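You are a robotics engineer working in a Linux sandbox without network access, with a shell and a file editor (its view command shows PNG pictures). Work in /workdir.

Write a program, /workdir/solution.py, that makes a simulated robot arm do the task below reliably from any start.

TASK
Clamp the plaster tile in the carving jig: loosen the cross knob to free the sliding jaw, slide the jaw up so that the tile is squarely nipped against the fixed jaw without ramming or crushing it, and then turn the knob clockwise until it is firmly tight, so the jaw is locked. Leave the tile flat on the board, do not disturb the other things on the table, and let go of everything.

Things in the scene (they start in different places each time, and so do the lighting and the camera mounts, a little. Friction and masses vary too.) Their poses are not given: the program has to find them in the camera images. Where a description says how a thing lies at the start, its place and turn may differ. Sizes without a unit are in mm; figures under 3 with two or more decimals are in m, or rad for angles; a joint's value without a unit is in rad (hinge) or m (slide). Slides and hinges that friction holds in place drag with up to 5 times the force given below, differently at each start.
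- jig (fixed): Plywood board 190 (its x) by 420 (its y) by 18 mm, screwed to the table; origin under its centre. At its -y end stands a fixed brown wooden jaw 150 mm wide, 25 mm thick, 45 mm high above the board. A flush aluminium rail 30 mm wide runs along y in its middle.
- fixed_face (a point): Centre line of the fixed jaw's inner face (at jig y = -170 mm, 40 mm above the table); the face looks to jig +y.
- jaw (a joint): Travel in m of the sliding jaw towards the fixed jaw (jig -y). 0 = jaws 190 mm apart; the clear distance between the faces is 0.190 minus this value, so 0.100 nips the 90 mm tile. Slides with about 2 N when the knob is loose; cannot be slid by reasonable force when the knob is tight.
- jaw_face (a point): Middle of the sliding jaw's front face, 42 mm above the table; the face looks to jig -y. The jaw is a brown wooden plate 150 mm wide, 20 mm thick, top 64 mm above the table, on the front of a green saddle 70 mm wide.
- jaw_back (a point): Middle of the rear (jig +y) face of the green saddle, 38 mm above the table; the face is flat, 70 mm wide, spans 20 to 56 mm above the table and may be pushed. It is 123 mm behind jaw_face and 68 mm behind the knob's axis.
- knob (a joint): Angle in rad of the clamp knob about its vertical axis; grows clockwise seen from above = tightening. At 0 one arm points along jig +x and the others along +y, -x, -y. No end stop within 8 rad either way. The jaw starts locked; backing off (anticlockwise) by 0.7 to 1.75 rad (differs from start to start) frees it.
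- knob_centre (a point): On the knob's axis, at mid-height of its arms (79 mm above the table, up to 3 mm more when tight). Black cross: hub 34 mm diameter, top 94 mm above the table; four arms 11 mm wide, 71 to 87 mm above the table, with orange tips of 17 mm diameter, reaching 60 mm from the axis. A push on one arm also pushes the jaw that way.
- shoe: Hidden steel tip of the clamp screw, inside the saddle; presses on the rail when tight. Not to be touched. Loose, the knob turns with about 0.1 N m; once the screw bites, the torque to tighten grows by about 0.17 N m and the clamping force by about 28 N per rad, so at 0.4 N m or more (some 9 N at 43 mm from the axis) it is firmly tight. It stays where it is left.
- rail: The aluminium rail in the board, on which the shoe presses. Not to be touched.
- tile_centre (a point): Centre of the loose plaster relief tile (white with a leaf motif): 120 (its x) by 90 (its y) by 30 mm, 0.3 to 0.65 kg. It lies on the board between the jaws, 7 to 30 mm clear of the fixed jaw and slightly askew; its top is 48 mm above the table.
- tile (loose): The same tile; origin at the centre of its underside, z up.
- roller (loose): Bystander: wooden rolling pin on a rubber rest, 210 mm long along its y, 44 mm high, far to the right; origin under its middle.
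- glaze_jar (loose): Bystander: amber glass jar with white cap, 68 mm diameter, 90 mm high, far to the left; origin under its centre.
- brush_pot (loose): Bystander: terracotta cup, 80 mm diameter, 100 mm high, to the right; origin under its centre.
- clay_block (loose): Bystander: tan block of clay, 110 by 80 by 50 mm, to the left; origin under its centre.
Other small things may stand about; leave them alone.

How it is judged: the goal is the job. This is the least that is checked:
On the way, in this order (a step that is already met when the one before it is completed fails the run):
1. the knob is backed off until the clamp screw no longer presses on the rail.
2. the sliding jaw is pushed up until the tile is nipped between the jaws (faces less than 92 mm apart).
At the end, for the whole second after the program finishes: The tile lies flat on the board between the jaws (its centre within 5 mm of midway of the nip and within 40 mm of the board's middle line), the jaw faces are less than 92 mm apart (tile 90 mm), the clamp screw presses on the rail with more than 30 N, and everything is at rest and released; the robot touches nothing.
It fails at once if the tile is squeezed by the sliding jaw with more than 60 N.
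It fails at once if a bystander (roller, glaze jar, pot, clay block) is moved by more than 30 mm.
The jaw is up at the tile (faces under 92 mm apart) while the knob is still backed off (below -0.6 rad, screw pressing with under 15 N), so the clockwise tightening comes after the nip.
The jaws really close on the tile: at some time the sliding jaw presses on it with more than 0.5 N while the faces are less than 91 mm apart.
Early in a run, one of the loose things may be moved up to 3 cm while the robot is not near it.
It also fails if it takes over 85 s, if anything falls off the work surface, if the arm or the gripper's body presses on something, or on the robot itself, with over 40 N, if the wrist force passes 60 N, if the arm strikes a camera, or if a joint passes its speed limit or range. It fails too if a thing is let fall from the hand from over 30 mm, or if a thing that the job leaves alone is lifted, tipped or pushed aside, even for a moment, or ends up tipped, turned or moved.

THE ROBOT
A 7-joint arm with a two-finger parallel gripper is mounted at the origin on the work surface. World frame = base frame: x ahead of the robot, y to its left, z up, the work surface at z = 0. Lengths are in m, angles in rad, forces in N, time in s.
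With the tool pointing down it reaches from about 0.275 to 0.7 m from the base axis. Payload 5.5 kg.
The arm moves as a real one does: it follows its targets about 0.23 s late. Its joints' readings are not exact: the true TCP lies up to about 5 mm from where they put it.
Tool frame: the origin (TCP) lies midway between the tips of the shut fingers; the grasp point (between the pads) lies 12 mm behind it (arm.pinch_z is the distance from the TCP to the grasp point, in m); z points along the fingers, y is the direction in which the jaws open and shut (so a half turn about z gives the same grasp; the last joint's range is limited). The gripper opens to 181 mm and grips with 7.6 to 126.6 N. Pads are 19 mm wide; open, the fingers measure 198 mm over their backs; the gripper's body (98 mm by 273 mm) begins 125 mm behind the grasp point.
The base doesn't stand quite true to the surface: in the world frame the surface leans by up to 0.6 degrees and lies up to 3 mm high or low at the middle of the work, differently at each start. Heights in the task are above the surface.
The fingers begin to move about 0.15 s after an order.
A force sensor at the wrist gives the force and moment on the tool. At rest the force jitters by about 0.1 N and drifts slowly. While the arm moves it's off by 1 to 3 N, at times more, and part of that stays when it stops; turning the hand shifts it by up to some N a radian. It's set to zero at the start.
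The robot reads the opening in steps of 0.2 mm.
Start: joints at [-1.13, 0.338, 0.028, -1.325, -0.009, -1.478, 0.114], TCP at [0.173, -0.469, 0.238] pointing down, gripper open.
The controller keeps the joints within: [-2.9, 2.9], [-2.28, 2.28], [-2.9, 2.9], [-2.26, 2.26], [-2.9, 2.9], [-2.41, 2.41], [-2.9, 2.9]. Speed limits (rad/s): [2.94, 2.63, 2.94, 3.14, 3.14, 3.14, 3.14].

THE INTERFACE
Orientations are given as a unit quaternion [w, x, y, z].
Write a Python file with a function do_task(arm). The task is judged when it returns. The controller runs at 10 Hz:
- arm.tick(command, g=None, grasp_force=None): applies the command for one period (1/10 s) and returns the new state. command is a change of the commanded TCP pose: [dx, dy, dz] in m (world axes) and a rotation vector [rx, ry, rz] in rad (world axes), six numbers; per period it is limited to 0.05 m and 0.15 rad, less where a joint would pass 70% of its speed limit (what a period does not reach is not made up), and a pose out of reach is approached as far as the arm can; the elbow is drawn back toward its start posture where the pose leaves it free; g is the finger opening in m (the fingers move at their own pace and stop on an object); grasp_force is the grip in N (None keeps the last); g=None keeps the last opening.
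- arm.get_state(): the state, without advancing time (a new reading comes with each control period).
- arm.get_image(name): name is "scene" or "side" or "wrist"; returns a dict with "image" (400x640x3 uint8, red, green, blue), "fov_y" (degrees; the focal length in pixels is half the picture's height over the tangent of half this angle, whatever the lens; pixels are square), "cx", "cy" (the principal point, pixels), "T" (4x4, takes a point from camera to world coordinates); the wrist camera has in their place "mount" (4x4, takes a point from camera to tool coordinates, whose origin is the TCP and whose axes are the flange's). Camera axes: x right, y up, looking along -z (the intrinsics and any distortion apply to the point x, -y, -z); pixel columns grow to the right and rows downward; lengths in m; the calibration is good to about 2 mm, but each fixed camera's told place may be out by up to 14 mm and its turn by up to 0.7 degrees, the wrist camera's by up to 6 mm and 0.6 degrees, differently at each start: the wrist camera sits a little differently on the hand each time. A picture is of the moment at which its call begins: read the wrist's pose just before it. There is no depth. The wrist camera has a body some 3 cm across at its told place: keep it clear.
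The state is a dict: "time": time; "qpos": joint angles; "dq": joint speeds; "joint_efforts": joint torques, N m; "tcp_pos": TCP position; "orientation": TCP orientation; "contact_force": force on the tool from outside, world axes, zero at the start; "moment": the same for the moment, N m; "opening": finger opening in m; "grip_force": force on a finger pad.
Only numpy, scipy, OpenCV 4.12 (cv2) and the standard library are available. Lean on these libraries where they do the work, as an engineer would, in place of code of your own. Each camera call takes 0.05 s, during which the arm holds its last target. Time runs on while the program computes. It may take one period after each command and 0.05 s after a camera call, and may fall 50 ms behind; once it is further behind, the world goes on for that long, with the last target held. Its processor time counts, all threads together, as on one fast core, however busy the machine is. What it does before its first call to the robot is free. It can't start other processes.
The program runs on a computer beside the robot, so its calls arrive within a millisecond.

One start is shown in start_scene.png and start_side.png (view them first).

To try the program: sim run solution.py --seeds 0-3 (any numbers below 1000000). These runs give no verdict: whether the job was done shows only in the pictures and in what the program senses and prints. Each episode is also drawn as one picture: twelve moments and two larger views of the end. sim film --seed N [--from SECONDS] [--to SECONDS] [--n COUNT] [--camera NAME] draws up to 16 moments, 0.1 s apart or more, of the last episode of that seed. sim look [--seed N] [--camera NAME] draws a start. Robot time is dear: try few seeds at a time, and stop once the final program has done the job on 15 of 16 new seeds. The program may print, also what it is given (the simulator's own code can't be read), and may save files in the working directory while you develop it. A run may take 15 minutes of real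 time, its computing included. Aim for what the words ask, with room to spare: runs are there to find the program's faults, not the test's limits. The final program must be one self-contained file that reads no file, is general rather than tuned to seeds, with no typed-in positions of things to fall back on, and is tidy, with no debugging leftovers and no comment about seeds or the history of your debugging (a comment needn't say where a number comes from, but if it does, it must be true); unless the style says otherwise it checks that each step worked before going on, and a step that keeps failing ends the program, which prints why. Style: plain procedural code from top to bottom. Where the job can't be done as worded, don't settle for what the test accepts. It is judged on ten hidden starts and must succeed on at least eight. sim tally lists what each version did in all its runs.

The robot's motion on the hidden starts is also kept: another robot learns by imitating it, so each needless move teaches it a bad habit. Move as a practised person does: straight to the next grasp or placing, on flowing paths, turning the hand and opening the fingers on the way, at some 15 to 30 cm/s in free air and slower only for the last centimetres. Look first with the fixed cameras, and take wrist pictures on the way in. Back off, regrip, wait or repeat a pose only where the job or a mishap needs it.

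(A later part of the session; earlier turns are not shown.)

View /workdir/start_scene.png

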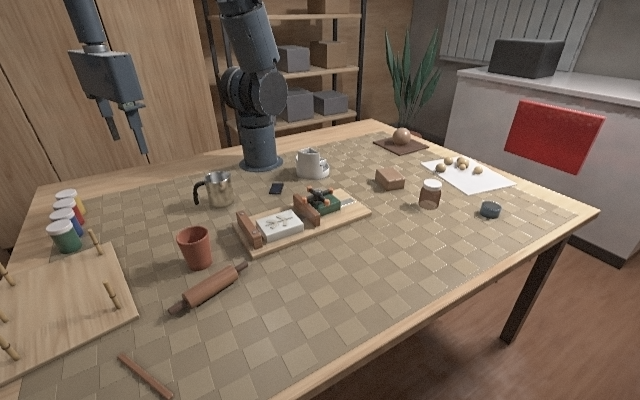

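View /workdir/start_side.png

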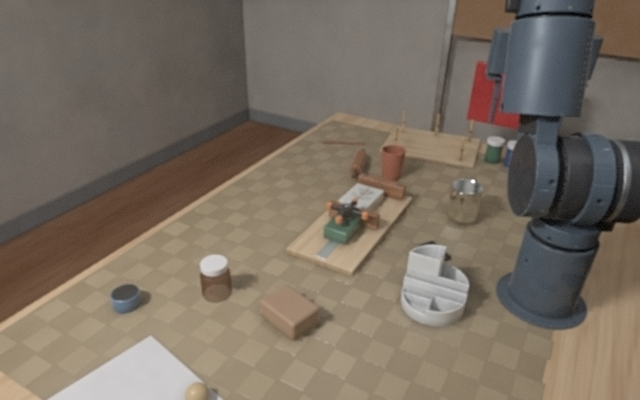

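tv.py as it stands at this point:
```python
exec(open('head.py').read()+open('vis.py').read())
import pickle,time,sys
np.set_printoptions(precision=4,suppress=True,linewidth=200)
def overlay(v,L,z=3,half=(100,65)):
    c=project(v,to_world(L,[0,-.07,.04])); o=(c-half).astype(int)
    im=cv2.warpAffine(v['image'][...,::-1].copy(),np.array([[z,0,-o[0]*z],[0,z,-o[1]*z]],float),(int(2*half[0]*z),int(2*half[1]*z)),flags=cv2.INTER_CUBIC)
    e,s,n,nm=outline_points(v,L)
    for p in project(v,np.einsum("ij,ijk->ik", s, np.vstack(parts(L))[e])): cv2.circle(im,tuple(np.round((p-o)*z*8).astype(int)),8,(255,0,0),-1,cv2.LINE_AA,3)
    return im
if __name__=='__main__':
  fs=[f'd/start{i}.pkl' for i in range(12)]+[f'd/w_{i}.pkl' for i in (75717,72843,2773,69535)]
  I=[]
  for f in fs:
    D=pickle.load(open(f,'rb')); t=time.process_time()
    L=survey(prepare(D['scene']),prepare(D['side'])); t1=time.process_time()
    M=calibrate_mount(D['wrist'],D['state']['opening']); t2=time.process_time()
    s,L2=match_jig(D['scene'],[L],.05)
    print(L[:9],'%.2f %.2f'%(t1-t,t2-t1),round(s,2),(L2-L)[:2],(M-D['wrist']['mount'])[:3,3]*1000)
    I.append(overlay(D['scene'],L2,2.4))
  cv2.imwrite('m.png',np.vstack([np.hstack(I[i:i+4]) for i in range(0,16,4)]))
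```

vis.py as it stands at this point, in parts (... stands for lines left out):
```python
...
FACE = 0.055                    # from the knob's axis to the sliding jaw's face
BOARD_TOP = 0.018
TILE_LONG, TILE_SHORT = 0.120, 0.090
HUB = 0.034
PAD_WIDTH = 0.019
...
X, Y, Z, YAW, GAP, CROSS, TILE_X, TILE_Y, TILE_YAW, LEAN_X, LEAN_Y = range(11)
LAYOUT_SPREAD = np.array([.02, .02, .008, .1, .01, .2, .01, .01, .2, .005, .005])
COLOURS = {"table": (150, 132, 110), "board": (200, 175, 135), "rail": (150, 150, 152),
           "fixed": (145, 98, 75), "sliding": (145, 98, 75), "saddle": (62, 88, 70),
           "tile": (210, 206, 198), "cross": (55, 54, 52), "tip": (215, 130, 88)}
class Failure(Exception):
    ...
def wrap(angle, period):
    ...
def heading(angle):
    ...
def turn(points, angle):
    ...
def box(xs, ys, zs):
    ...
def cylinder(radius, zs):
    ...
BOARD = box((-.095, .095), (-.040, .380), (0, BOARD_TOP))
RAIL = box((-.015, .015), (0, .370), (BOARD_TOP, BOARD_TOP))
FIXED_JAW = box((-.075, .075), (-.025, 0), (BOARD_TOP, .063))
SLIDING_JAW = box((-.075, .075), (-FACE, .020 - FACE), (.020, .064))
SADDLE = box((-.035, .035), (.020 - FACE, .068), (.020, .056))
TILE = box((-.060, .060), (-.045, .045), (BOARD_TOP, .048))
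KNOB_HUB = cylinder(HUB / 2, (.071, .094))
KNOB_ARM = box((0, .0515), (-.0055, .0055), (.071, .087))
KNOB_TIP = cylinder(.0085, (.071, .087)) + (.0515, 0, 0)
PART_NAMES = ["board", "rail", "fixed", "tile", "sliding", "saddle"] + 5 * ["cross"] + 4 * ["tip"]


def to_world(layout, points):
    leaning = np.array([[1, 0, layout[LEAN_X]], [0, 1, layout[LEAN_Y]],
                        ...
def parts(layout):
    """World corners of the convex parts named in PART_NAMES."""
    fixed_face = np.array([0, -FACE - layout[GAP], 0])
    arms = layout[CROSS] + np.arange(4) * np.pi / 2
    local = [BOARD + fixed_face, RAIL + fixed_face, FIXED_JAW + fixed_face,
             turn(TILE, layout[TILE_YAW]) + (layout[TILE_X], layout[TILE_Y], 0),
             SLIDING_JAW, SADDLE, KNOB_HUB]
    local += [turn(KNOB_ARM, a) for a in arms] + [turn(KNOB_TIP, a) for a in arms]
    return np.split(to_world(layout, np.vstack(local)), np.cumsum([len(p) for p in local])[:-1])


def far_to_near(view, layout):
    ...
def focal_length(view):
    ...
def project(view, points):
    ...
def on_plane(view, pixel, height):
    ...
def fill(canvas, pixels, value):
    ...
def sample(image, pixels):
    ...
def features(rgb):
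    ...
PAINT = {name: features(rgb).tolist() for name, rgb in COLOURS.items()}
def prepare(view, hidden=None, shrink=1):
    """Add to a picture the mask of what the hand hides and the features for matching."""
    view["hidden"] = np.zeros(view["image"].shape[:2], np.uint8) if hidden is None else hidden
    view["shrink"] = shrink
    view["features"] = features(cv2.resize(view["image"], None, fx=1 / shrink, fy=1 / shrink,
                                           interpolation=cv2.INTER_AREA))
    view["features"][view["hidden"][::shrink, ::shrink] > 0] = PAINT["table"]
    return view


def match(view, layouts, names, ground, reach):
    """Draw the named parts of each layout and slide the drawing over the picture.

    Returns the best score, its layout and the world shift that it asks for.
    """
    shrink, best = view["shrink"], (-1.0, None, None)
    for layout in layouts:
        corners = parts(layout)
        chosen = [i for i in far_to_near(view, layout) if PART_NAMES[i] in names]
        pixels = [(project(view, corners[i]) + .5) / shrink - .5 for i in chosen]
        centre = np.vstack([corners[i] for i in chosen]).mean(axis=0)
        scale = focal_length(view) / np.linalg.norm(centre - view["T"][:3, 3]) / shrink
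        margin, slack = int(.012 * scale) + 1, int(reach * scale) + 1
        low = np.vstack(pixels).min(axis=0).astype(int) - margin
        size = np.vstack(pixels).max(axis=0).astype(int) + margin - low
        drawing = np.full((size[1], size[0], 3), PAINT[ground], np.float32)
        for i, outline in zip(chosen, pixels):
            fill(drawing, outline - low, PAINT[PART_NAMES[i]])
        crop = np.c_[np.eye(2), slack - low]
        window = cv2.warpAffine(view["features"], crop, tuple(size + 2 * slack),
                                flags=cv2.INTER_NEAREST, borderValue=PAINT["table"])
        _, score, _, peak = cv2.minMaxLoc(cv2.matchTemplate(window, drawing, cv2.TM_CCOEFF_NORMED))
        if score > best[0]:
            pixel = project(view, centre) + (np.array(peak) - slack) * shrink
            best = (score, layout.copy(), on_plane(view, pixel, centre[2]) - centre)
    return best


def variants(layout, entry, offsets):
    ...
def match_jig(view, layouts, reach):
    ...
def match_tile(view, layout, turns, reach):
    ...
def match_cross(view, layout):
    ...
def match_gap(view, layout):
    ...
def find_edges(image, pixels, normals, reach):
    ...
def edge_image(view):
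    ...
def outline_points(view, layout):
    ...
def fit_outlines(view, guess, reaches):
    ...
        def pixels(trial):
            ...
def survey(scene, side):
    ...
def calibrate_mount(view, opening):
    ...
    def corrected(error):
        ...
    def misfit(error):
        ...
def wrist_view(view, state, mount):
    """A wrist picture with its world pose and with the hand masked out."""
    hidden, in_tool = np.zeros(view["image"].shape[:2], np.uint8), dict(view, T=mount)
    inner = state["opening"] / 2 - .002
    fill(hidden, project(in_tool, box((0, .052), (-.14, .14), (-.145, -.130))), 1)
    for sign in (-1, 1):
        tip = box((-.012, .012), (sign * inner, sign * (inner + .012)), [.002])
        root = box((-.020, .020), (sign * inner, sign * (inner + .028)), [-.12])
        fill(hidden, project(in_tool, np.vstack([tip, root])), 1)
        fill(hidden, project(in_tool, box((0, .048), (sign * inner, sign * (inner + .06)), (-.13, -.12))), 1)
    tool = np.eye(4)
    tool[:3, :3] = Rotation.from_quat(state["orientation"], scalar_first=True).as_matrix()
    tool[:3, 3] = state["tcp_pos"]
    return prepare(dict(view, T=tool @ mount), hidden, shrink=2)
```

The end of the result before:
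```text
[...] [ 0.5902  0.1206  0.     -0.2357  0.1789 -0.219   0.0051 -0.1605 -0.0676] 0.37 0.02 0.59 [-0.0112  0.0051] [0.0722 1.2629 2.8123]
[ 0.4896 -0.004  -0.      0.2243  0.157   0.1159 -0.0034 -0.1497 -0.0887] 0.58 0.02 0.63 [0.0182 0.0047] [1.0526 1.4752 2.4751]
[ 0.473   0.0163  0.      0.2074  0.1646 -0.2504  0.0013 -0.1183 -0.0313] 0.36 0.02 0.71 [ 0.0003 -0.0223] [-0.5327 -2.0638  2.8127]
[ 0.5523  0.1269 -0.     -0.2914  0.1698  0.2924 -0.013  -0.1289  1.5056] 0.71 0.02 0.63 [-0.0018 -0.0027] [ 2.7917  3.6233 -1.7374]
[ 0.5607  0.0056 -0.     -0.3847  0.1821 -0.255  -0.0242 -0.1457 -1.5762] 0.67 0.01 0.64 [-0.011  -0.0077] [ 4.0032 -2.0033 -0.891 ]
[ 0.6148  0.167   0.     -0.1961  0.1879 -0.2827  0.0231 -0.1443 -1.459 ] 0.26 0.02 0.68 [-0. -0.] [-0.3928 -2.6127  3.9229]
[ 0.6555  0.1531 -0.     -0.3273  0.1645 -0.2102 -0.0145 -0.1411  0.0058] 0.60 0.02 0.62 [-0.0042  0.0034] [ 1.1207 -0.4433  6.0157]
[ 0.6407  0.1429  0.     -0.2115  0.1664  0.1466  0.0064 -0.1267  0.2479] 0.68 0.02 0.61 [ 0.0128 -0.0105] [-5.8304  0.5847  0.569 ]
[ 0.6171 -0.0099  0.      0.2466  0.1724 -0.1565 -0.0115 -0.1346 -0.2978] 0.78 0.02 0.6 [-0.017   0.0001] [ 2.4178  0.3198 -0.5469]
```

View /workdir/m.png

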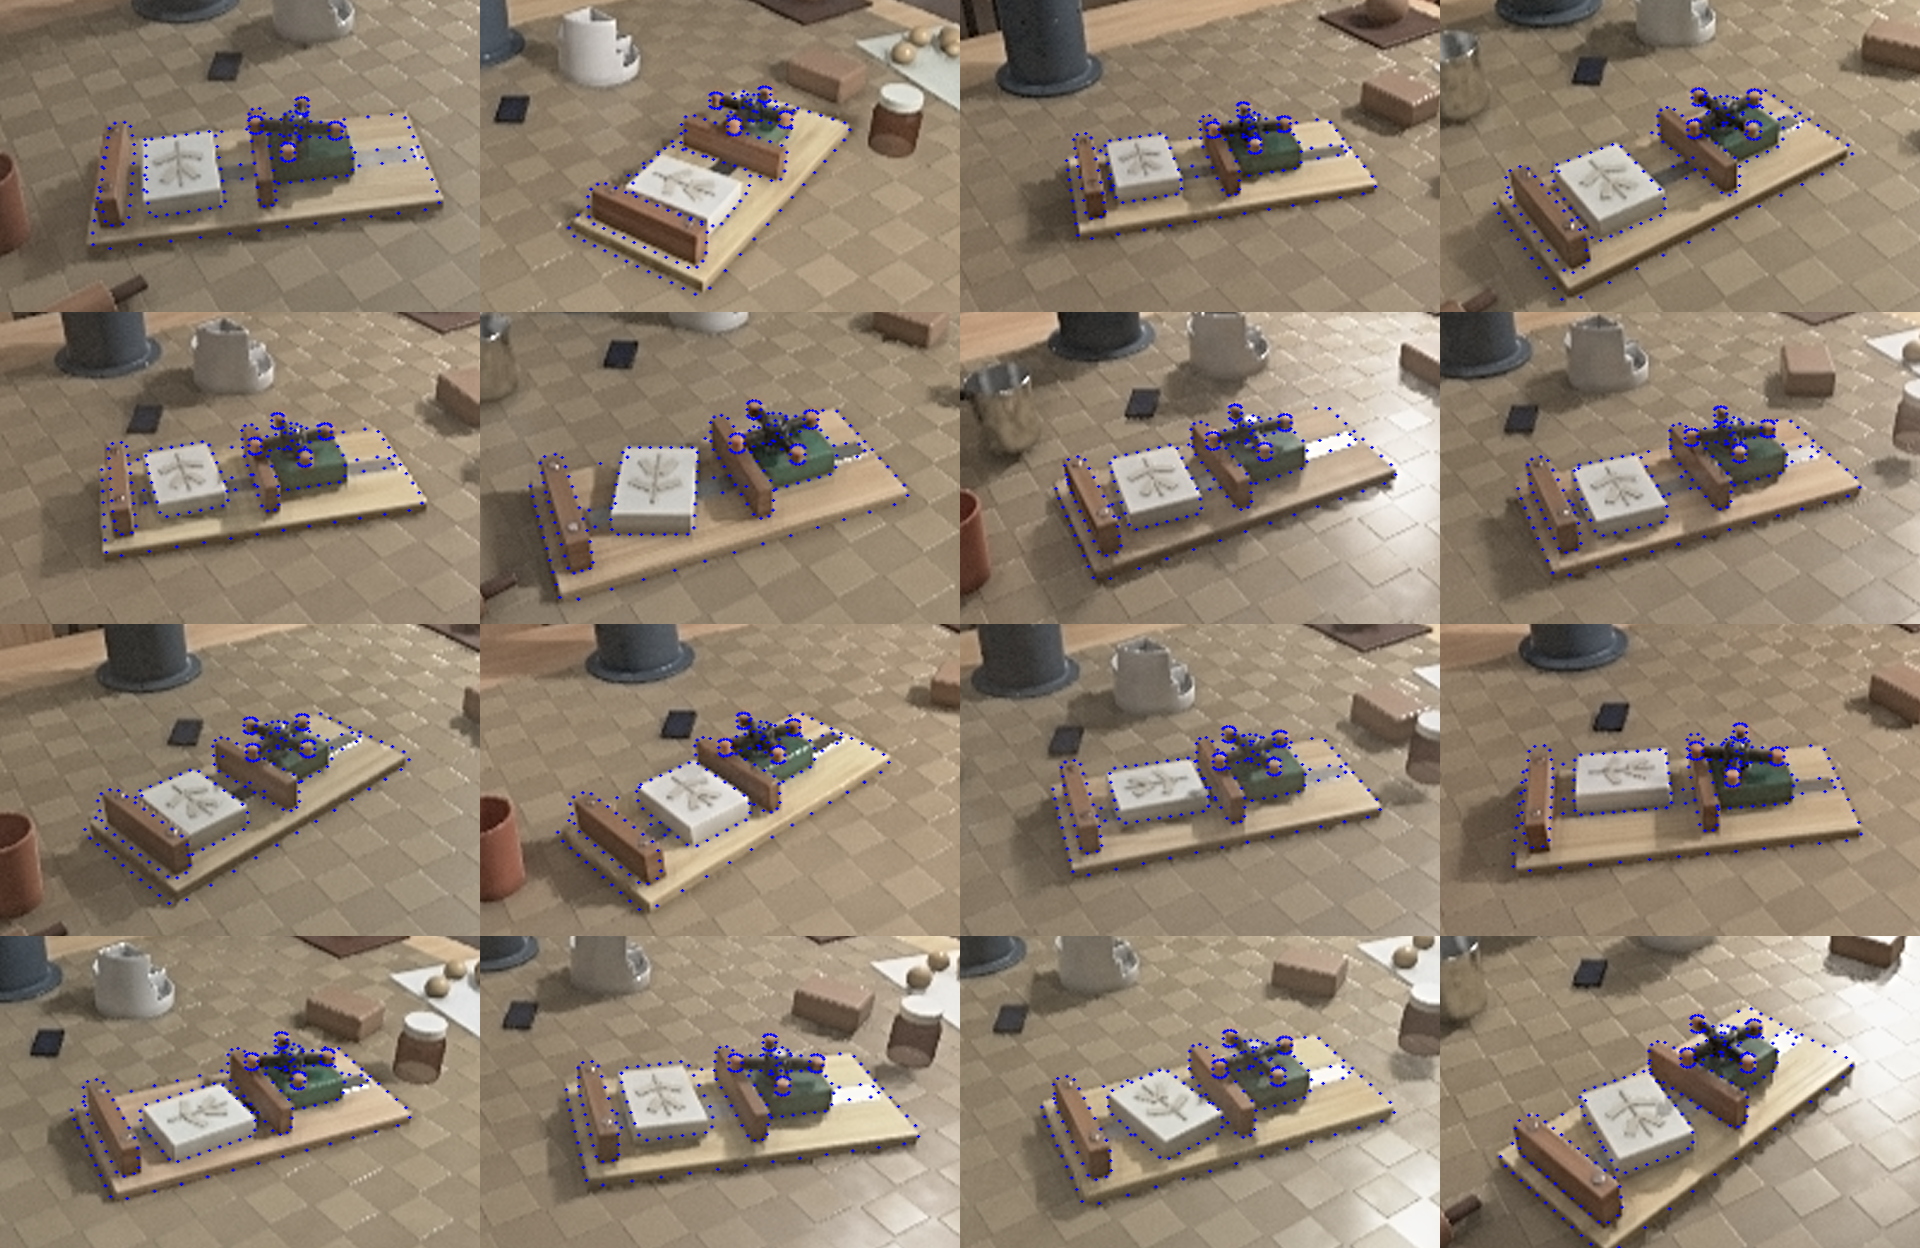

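```bash
cd /workdir; cat > tw.py <<'E'
from tv import *
I=[]
for i in [8794,39330,89401,46030,75717,72843,2773,69535]:
    D=pickle.load(open(f'd/w_{i}.pkl','rb'))
    L0=survey(prepare(D['scene']),prepare(D['side'])); M=calibrate_mount(D['wrist'],D['state']['opening'])
    print(L0)
    for k in (1,2,3):
        t=[time.process_time()]
        v=wrist_view(D['w'][k],D['w'][k]['state'],M); t.append(time.process_time())
        s,L=match_jig(v,variants(L0,YAW,(-.04,0,.04)),.05); t.append(time.process_time())
        L=match_gap(v,match_cross(v,L)); t.append(time.process_time())
        s2,L=match_tile(v,L,np.radians(np.arange(-18,19,6)),.045); t.append(time.process_time())
        L,q=fit_outlines(v,L,(5,3,2)); t.append(time.process_time())
        print('  ',L,'%.2f %.2f'%(s,s2),np.array(list(q.values())).round(2),np.diff(t).round(2))
    im=v['image'].copy(); im[v['hidden']>0]//=2; v['image']=im
    I.append(overlay(v,L,1.6,(200,130)))
cv2.imwrite('m.png',np.vstack([np.hstack(I[i:i+3]) for i in range(0,6,3)]+[np.hstack(I[6:]+[I[0]*0])]))
cv2.imwrite('m2.png',overlay(v,L,4,(200,130)))
E
python3 tw.py
```

View /workdir/m.png

View /workdir/m2.png

```text
[ 0.5456 -0.0575  0.     -0.3877  0.157  -0.2966  0.0064 -0.1443  0.0527 -0.0005  0.0017]
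   [ 0.5622 -0.0743 -0.0052 -0.3912  0.1571 -0.2942  0.0052 -0.1459  0.0617 -0.012   0.0127] 0.82 0.77 [0.97 0.92 0.87 1.   0.89 1.   0.6  0.73] [0.   0.02 0.02 0.03 0.05]
   [ 0.5608 -0.0754 -0.0055 -0.3936  0.1551 -0.2782  0.0184 -0.1366 -0.2938 -0.0121 -0.0061] 0.76 0.60 [1.   1.   0.86 0.4  0.78 1.   0.62 0.82] [0.   0.03 0.04 0.02 0.05]
   [ 0.5607 -0.0756 -0.0058 -0.3948  0.1524 -0.2836  0.0239 -0.139  -0.24   -0.0104 -0.0002] 0.73 0.52 [0.96 0.42 0.73 0.47 0.81 0.87 0.59 0.75] [0.   0.03 0.03 0.03 0.06]
[ 0.5747  0.176   0.      0.3611  0.1792  0.0878 -0.0044 -0.1385  0.0798  0.0005  0.0041]
   [ 0.5712  0.1803 -0.0079  0.3577  0.179   0.0591 -0.0017 -0.1664  0.0461 -0.0197  0.0159] 0.71 0.65 [1.   1.   0.89 0.81 0.82 0.9  0.44 0.84] [0.   0.03 0.03 0.03 0.05]
   [ 0.5709  0.1793 -0.0073  0.358   0.1788  0.0589 -0.0021 -0.1664  0.0518 -0.0206  0.0126] 0.74 0.74 [1.   0.85 0.71 0.86 0.85 0.97 0.6  0.79] [0.   0.03 0.03 0.03 0.05]
   [ 0.571   0.1787 -0.0073  0.3568  0.1785  0.056  -0.0019 -0.1659  0.0535 -0.0157  0.0069] 0.75 0.74 [1.   0.69 0.91 0.98 0.93 0.97 0.57 0.74] [0.   0.03 0.04 0.03 0.05]
[ 0.5303 -0.0055  0.     -0.107   0.1515 -0.0556 -0.009  -0.1345 -0.1029  0.0006  0.0195]
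   [ 0.525  -0.0016 -0.0032 -0.1038  0.1522 -0.0937 -0.0042 -0.1359 -0.092  -0.0223  0.0159] 0.81 0.77 [0.95 0.93 0.75 1.   0.97 0.68 0.51 0.84] [0.   0.02 0.02 0.02 0.03]
   [ 0.5244 -0.0013 -0.0043 -0.1053  0.1521 -0.0842 -0.0039 -0.1377 -0.09   -0.02    0.0156] 0.76 0.66 [1.   0.92 0.81 1.   0.95 0.67 0.62 0.84] [0.   0.02 0.02 0.02 0.04]
   [ 0.5239 -0.0033 -0.0041 -0.1064  0.1485 -0.0858 -0.0034 -0.1359 -0.086  -0.0218 -0.0108] 0.73 0.58 [1.   1.   0.83 1.   1.   0.76 0.55 0.69] [0.   0.03 0.03 0.02 0.04]
[ 0.5523  0.1269 -0.     -0.2914  0.1698  0.2924 -0.013  -0.1289  1.5056  0.0006  0.0184]
   [ 0.5502  0.1071 -0.0047 -0.2834  0.1703  0.2535 -0.0091 -0.1316  1.5778 -0.0166  0.008 ] 0.77 0.76 [1.   1.   0.93 1.   0.83 0.62 0.65 0.77] [0.   0.03 0.03 0.03 0.05]
   [ 0.5494  0.1056 -0.005  -0.2848  0.1679  0.2591 -0.0099 -0.1312  1.5795 -0.0156 -0.0101] 0.71 0.54 [1.   1.   0.75 1.   0.69 0.98 0.61 0.83] [0.   0.03 0.03 0.03 0.05]
   [ 0.5488  0.1045 -0.0066 -0.2838  0.1659  0.2545  0.0184 -0.136   1.3031 -0.0136 -0.0235] 0.66 0.43 [1.   0.78 0.82 0.5  0.64 0.85 0.61 0.76] [0.   0.03 0.03 0.03 0.05]
[ 0.6148  0.167   0.     -0.1961  0.1879 -0.2827  0.0231 -0.1443 -1.459   0.0005  0.0023]
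   [ 0.6149  0.1669 -0.0055 -0.193   0.1878 -0.3164  0.0214 -0.1451 -1.4599 -0.0116  0.0042] 0.74 0.76 [0.97 1.   0.65 1.   0.81 0.68 0.53 0.69] [0.   0.02 0.03 0.02 0.05]
   [ 0.6146  0.1664 -0.0065 -0.1935  0.1869 -0.3083  0.0216 -0.1451 -1.4587 -0.01    0.0003] 0.76 0.77 [1.   0.92 0.96 1.   0.86 0.79 0.63 0.78] [0.   0.03 0.04 0.03 0.05]
   [ 0.6144  0.166  -0.0064 -0.1938  0.1866 -0.3136  0.0206 -0.145  -1.461  -0.0103 -0.0025] 0.72 0.66 [1.   1.   1.   1.   0.83 0.69 0.76 0.69] [0.   0.03 0.03 0.03 0.05]
[ 0.6555  0.1531 -0.     -0.3273  0.1645 -0.2102 -0.0145 -0.1411  0.0058  0.0312  0.0133]
   [ 0.6547  0.1484 -0.0048 -0.3121  0.166  -0.2448 -0.0069 -0.1494 -0.0166 -0.0024  0.0057] 0.72 0.80 [1.   1.   0.77 1.   0.81 0.71 0.54 0.74] [0.   0.02 0.03 0.02 0.05]
   [ 0.6538  0.1468 -0.0052 -0.3123  0.1634 -0.2433 -0.0069 -0.1494 -0.0152 -0.0068 -0.0096] 0.69 0.62 [1.   1.   0.83 1.   0.79 0.97 0.68 0.77] [0.   0.03 0.03 0.02 0.05]
   [ 0.6534  0.1461 -0.0053 -0.3127  0.1625 -0.2423  0.0011 -0.1417 -0.2513 -0.0067 -0.0181] 0.66 0.51 [1.   1.   0.8  0.55 0.62 0.93 0.7  0.76] [0.   0.03 0.03 0.02 0.04]
[ 0.6407  0.1429  0.     -0.2115  0.1664  0.1466  0.0064 -0.1267  0.2479 -0.0017  0.0017]
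   [ 0.6497  0.1356 -0.0075 -0.198   0.1668  0.099   0.0066 -0.1279  0.2634 -0.0178  0.0007] 0.82 0.76 [0.92 0.92 0.72 0.96 0.74 0.76 0.52 0.73] [0.   0.03 0.04 0.03 0.06]
   [ 0.6489  0.1344 -0.0086 -0.2014  0.1669  0.1003  0.0069 -0.1282  0.2648 -0.0149  0.0011] 0.79 0.74 [1.   0.85 0.77 1.   0.91 0.8  0.63 0.85] [0.   0.03 0.03 0.03 0.06]
   [ 0.6479  0.1324 -0.0089 -0.2034  0.1653  0.1017  0.0066 -0.1272  0.269  -0.0152 -0.0098] 0.73 0.61 [1.   1.   0.96 1.   0.69 0.93 0.76 0.7 ] [0.   0.03 0.03 0.03 0.05]
[ 0.6171 -0.0099  0.      0.2466  0.1724 -0.1565 -0.0115 -0.1346 -0.2978  0.0011  0.0112]
   [ 0.621  -0.021  -0.0057  0.2471  0.1703 -0.1976 -0.0084 -0.1347 -0.3056 -0.0108  0.0098] 0.80 0.75 [1.   0.93 0.75 1.   0.71 0.94 0.5  0.7 ] [0.   0.03 0.03 0.03 0.05]
   [ 0.6206 -0.0215 -0.0053  0.2478  0.1702 -0.1861 -0.0089 -0.1351 -0.3068 -0.0122  0.0056] 0.82 0.77 [1.   0.93 0.89 0.84 0.83 0.87 0.56 0.63] [0.   0.03 0.03 0.03 0.05]
   [ 0.6202 -0.0216 -0.0049  0.2493  0.1705 -0.1847 -0.0091 -0.1356 -0.3064 -0.0161  0.0086] 0.81 0.77 [1.   0.92 0.91 0.92 0.78 0.85 0.59 0.69] [0.   0.03 0.04 0.03 0.06]
```

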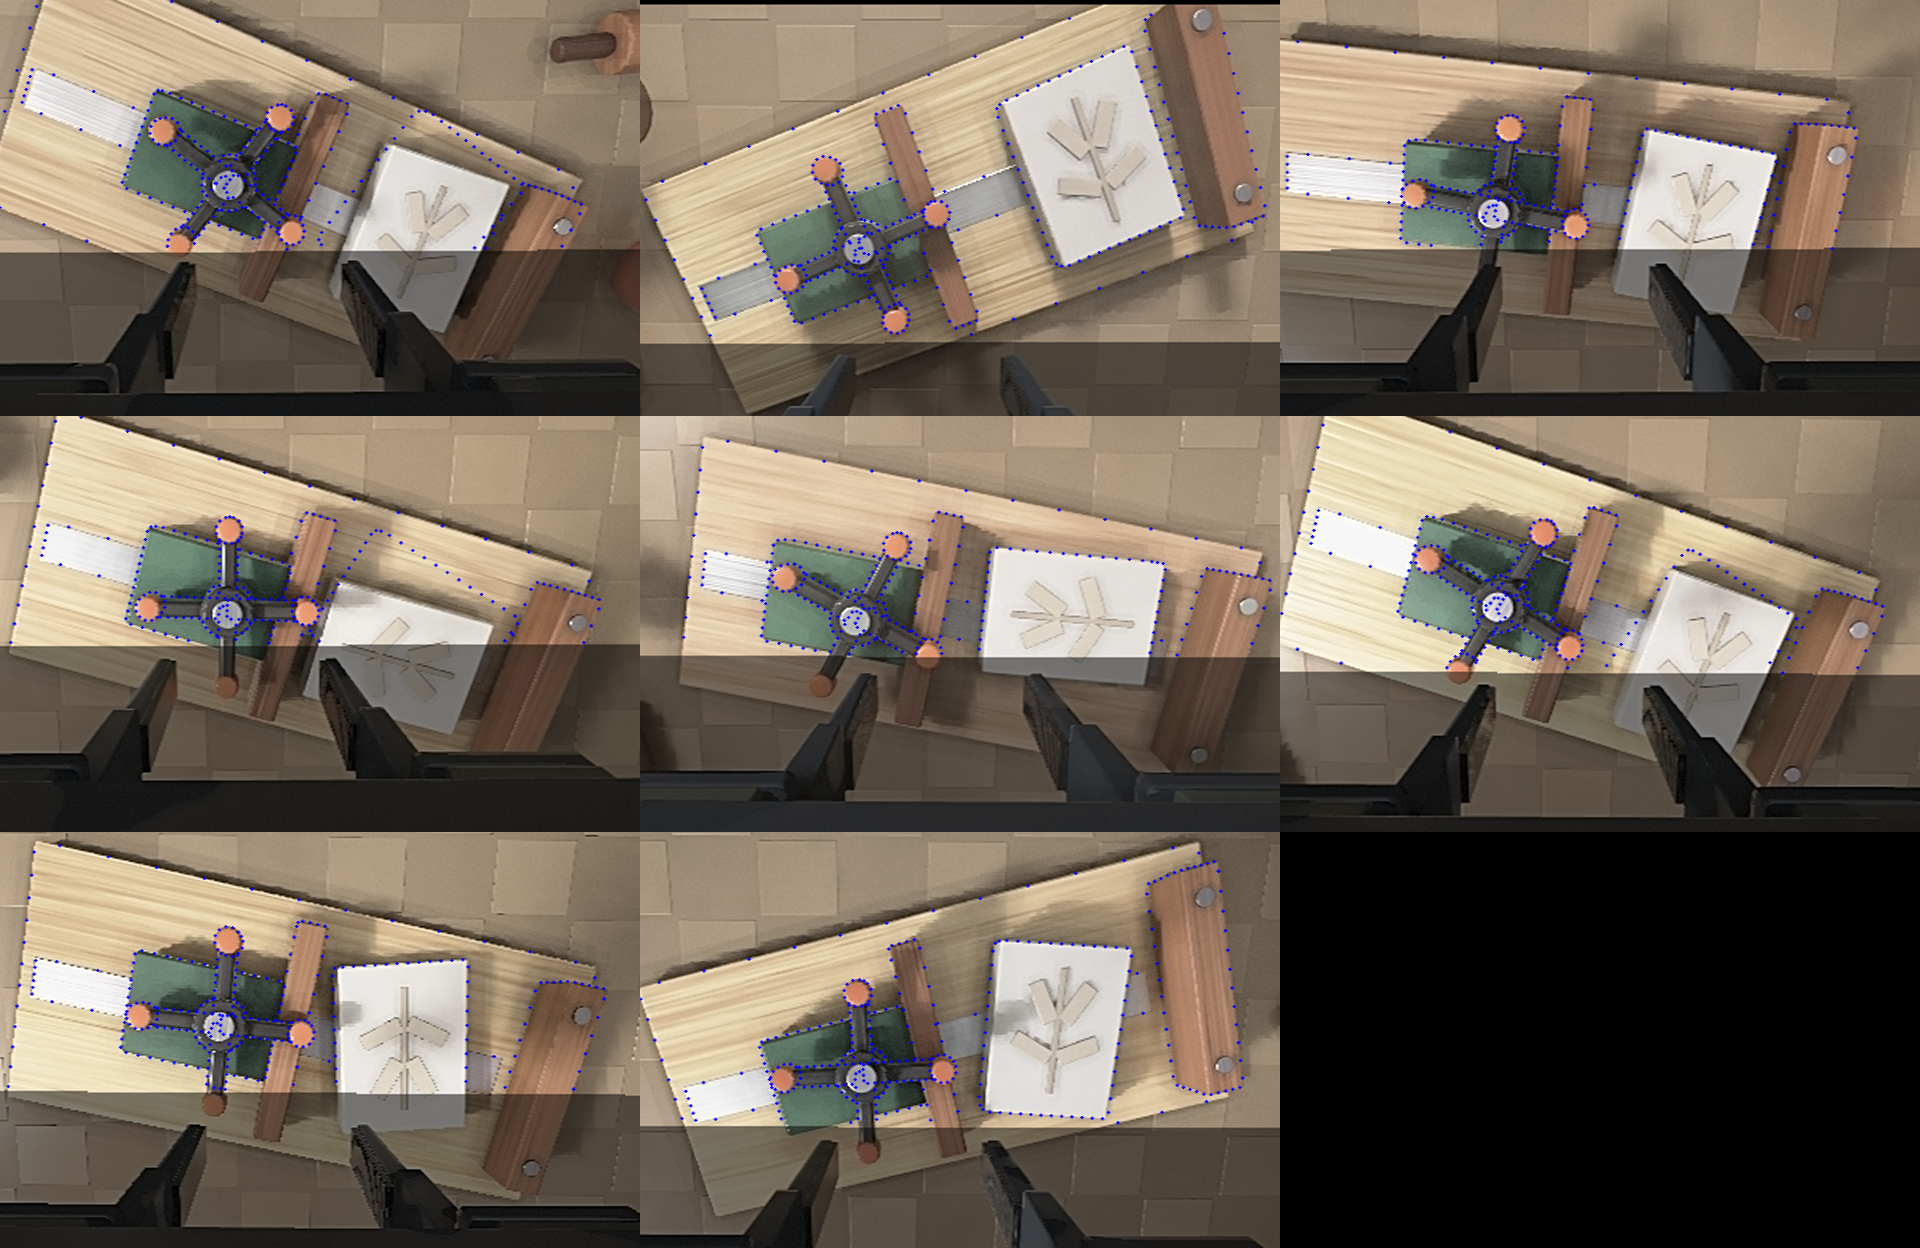

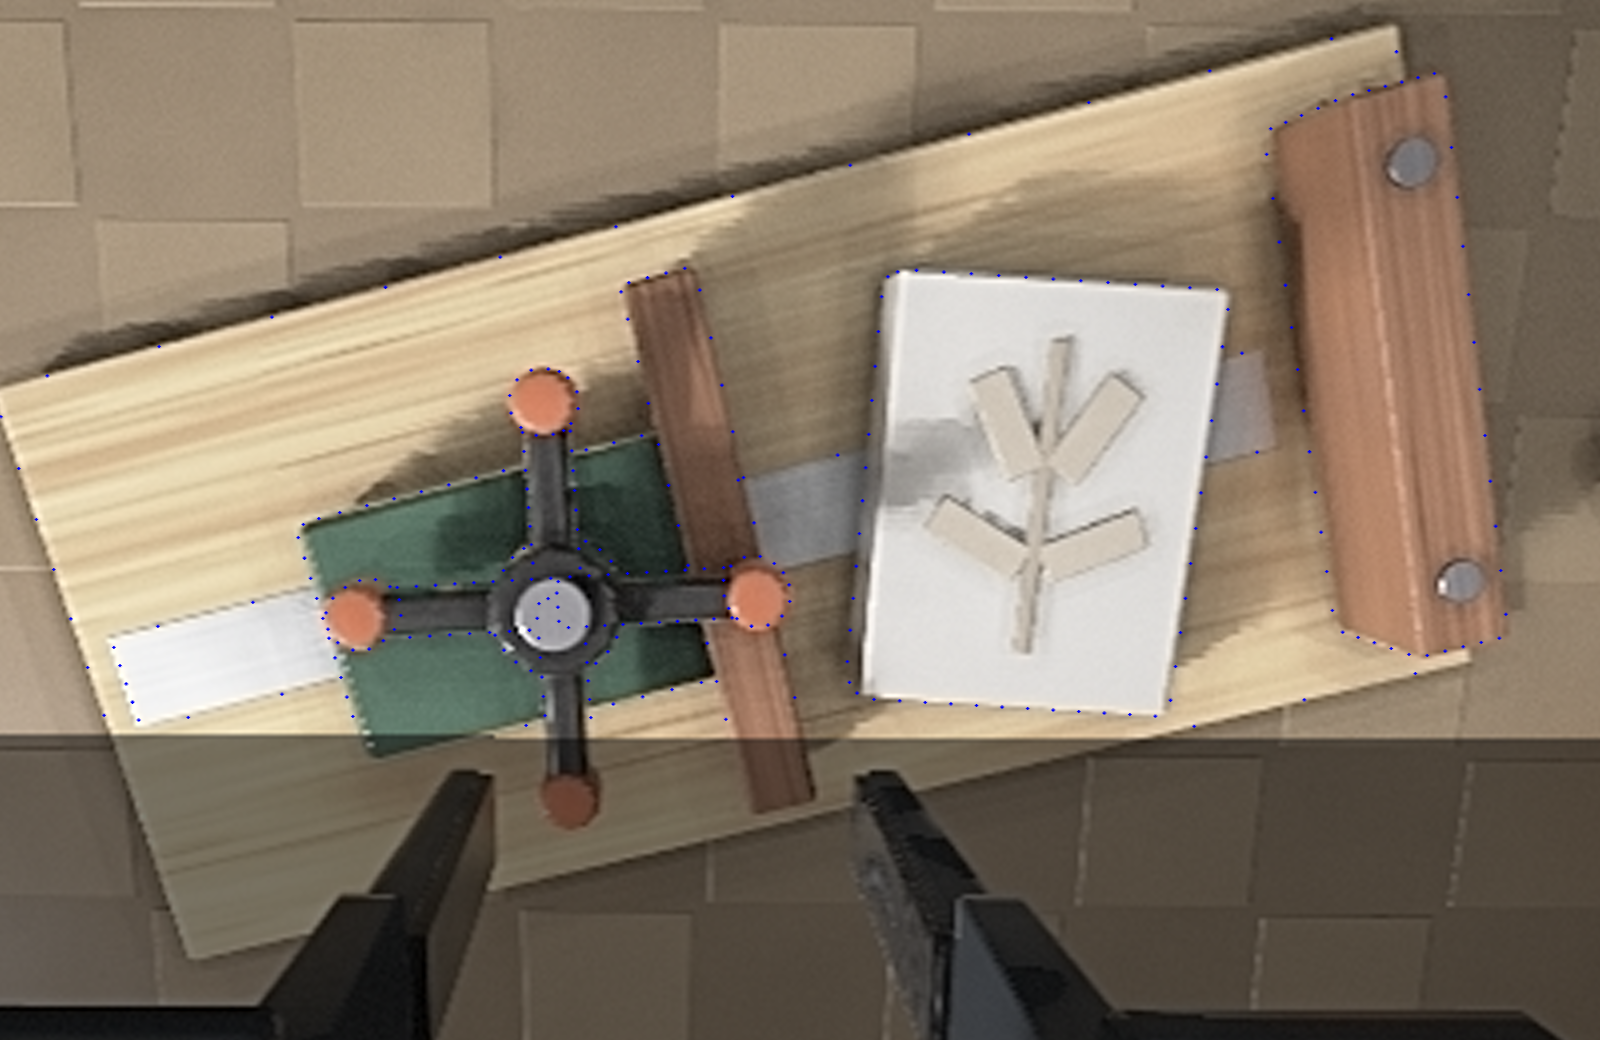

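```bash
cd /workdir; python3 - <<'E'
s=open('vis.py').read()
s=s.replace('''] > 0] = PAINT["table"]''','''] > 0] = np.nan''')
s=s.replace('''borderValue=PAINT["table"])
''','''borderValue=3 * [np.nan])
        window[np.isnan(window[..., 0])] = cv2.mean(drawing)[:3]      # unseen pixels count neither way
''')
s=s.replace('''box((0, .052), (-.14, .14), (-.145, -.130))''','''box((-.05, .025), (-.14, .14), [-.137])''')
s=s.replace('''box((0, .048), (sign * inner, sign * (inner + .06)), (-.13, -.12))''','''box((0, .025), (sign * inner, sign * (inner + .06)), [-.125])''')
s=s.replace("KNOB_ARM = box((0, .0515)","KNOB_ARM = box((.012, .0515)")
s=s.replace("SADDLE, KNOB_HUB]","SADDLE]").replace("local += [turn(KNOB_ARM, a) for a in arms] + [turn","local += [turn(KNOB_ARM, a) for a in arms] + [KNOB_HUB] + [turn")
open('vis.py','w').write(s)
E
python3 tw.py
```

View /workdir/m.png

```text
[ 0.546  -0.0575 -0.     -0.3882  0.1572 -0.3015  0.0062 -0.1445  0.0537 -0.0006  0.0012]
   [ 0.5621 -0.0743 -0.005  -0.3915  0.1571 -0.2876  0.0053 -0.1459  0.0621 -0.0115  0.0107] 0.82 0.77 [1.   0.92 0.8  1.   0.86 1.   0.68 0.75] [0.   0.02 0.03 0.02 0.03]
   [ 0.5611 -0.0751 -0.0057 -0.3923  0.1559 -0.2821  0.0056 -0.1459  0.0635 -0.0091  0.0015] 0.80 0.67 [1.   0.88 0.72 1.   0.82 1.   0.81 0.78] [0.   0.02 0.02 0.02 0.03]
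   [ 0.5608 -0.0756 -0.0059 -0.3941  0.1557 -0.283   0.0057 -0.1458  0.07   -0.0071  0.0001] 0.79 0.62 [1.   0.94 0.71 1.   0.78 0.84 0.69 0.77] [0.   0.02 0.02 0.02 0.03]
[ 0.5755  0.1748 -0.      0.3604  0.1786  0.092  -0.0047 -0.1372  0.0816  0.0006  0.003 ]
   [ 0.5714  0.1802 -0.0079  0.3572  0.1787  0.0547  0.0013 -0.1662  0.0498 -0.0165  0.0126] 0.69 0.65 [1.   1.   0.83 0.97 0.79 0.83 0.55 0.78] [0.   0.03 0.02 0.02 0.03]
   [ 0.571   0.1792 -0.0075  0.3571  0.1785  0.0591 -0.0021 -0.1662  0.0522 -0.0191  0.0099] 0.73 0.73 [1.   0.85 0.64 0.86 0.85 0.97 0.7  0.79] [0.   0.02 0.02 0.02 0.03]
   [ 0.5711  0.1785 -0.0069  0.3571  0.1781  0.0573 -0.0019 -0.1712  0.0383 -0.0172  0.0036] 0.75 0.74 [1.   1.   0.88 0.67 0.93 0.97 0.68 0.7 ] [0.   0.03 0.02 0.02 0.03]
[ 0.5312 -0.0049  0.     -0.1054  0.1515 -0.0497 -0.0082 -0.1345 -0.1054  0.0006  0.0167]
   [ 0.5254 -0.0014 -0.0036 -0.1053  0.1524 -0.0926 -0.0041 -0.1362 -0.0905 -0.0173  0.0158] 0.80 0.76 [0.98 0.71 0.75 1.   0.92 0.68 0.68 0.81] [0.   0.02 0.02 0.02 0.03]
   [ 0.5247 -0.0014 -0.0045 -0.1051  0.1521 -0.0875 -0.0041 -0.1378 -0.0882 -0.016   0.0151] 0.80 0.73 [1.   1.   0.79 0.98 0.93 0.73 0.63 0.74] [0.   0.02 0.03 0.02 0.03]
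   [ 0.5243 -0.003  -0.0044 -0.1064  0.1495 -0.0873 -0.0036 -0.1363 -0.0874 -0.019  -0.0046] 0.78 0.69 [1.   1.   0.73 0.98 0.88 0.8  0.7  0.79] [0.   0.02 0.02 0.02 0.03]
[ 0.5522  0.1269  0.     -0.2917  0.1698  0.2952 -0.0129 -0.1289  1.5062  0.0005  0.019 ]
   [ 0.5502  0.107  -0.0048 -0.2846  0.17    0.2522 -0.009  -0.1316  1.5792 -0.0151  0.0056] 0.77 0.76 [1.   1.   0.95 1.   0.81 0.66 0.69 0.77] [0.   0.02 0.03 0.02 0.05]
   [ 0.5496  0.106  -0.0049 -0.2842  0.169   0.2568 -0.0098 -0.1314  1.5739 -0.0153 -0.0031] 0.78 0.70 [1.   1.   0.78 0.98 0.61 0.98 0.74 0.85] [0.   0.03 0.03 0.03 0.05]
   [ 0.5491  0.105  -0.0056 -0.2839  0.1672  0.2561 -0.0108 -0.1373  1.5702 -0.0151 -0.0167] 0.77 0.64 [1.   0.78 0.73 0.82 0.75 0.89 0.79 0.8 ] [0.   0.03 0.03 0.02 0.05]
[ 0.6148  0.167   0.     -0.1959  0.1879 -0.2786  0.0231 -0.1443 -1.4587  0.0005  0.002 ]
   [ 0.6156  0.1671 -0.0062 -0.1941  0.188  -0.3155  0.0213 -0.1454 -1.4597 -0.0033  0.0041] 0.74 0.75 [0.96 1.   0.6  1.   0.84 0.71 0.65 0.69] [0.   0.02 0.03 0.02 0.05]
   [ 0.6148  0.1665 -0.0066 -0.1941  0.1871 -0.3087  0.0215 -0.1453 -1.4579 -0.0091  0.    ] 0.79 0.77 [1.   0.92 1.   1.   0.76 0.81 0.68 0.8 ] [0.   0.03 0.03 0.03 0.04]
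   [ 0.6148  0.1661 -0.0067 -0.1946  0.187  -0.3116  0.0206 -0.1453 -1.4584 -0.0085 -0.0015] 0.80 0.75 [1.   1.   1.   0.94 0.86 0.86 0.81 0.76] [0.   0.03 0.03 0.02 0.05]
[ 0.6556  0.1532 -0.     -0.3252  0.1647 -0.2171 -0.0149 -0.1412  0.0005  0.0268  0.0148]
   [ 0.6547  0.1483 -0.0048 -0.3122  0.166  -0.2425 -0.0069 -0.1493 -0.0169 -0.0032  0.0057] 0.72 0.77 [1.   1.   0.79 1.   0.78 0.71 0.62 0.76] [0.   0.03 0.04 0.03 0.06]
   [ 0.6539  0.1471 -0.0053 -0.3117  0.1642 -0.2438 -0.007  -0.1498 -0.0177 -0.0056 -0.0051] 0.71 0.71 [1.   0.92 0.71 1.   0.81 0.94 0.71 0.77] [0.   0.03 0.03 0.03 0.05]
   [ 0.6537  0.1463 -0.0054 -0.3124  0.1631 -0.2429 -0.007  -0.1493 -0.0161 -0.0048 -0.0135] 0.71 0.64 [1.   0.92 0.87 1.   0.79 0.91 0.78 0.7 ] [0.   0.03 0.04 0.03 0.05]
[ 0.6407  0.1429 -0.     -0.2108  0.1663  0.1461  0.0063 -0.1266  0.2471 -0.0014  0.0021]
   [ 0.6497  0.1358 -0.0074 -0.198   0.1671  0.0961  0.0066 -0.1281  0.2637 -0.017   0.0006] 0.82 0.76 [0.94 1.   0.69 0.96 0.74 0.75 0.6  0.68] [0.   0.03 0.04 0.02 0.04]
   [ 0.649   0.1344 -0.0085 -0.2009  0.1672  0.099   0.007  -0.1283  0.2675 -0.014   0.0031] 0.80 0.75 [1.   0.86 0.88 1.   0.93 0.86 0.7  0.85] [0.   0.03 0.04 0.03 0.05]
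   [ 0.6481  0.133  -0.0086 -0.2023  0.1667  0.0985  0.0067 -0.1277  0.2717 -0.0157 -0.0012] 0.79 0.71 [1.   1.   0.95 1.   0.74 0.9  0.79 0.75] [0.   0.03 0.04 0.02 0.04]
[ 0.6171 -0.0099  0.      0.2469  0.1724 -0.1546 -0.0114 -0.1348 -0.298   0.0011  0.01  ]
   [ 0.621  -0.021  -0.0057  0.2473  0.1702 -0.1986 -0.0084 -0.1347 -0.3056 -0.011   0.0087] 0.79 0.74 [1.   1.   0.71 1.   0.72 0.94 0.64 0.72] [0.   0.03 0.03 0.03 0.05]
   [ 0.6207 -0.0214 -0.0054  0.2477  0.1702 -0.1873 -0.0089 -0.1351 -0.3066 -0.012   0.0058] 0.82 0.77 [1.   0.79 0.89 0.84 0.86 0.87 0.65 0.68] [0.   0.03 0.03 0.02 0.03]
   [ 0.6204 -0.0213 -0.0051  0.2484  0.1707 -0.1884 -0.0092 -0.1359 -0.3057 -0.0133  0.008 ] 0.82 0.77 [1.   0.85 0.89 0.92 0.79 0.72 0.63 0.68] [0.   0.02 0.03 0.02 0.05]
```

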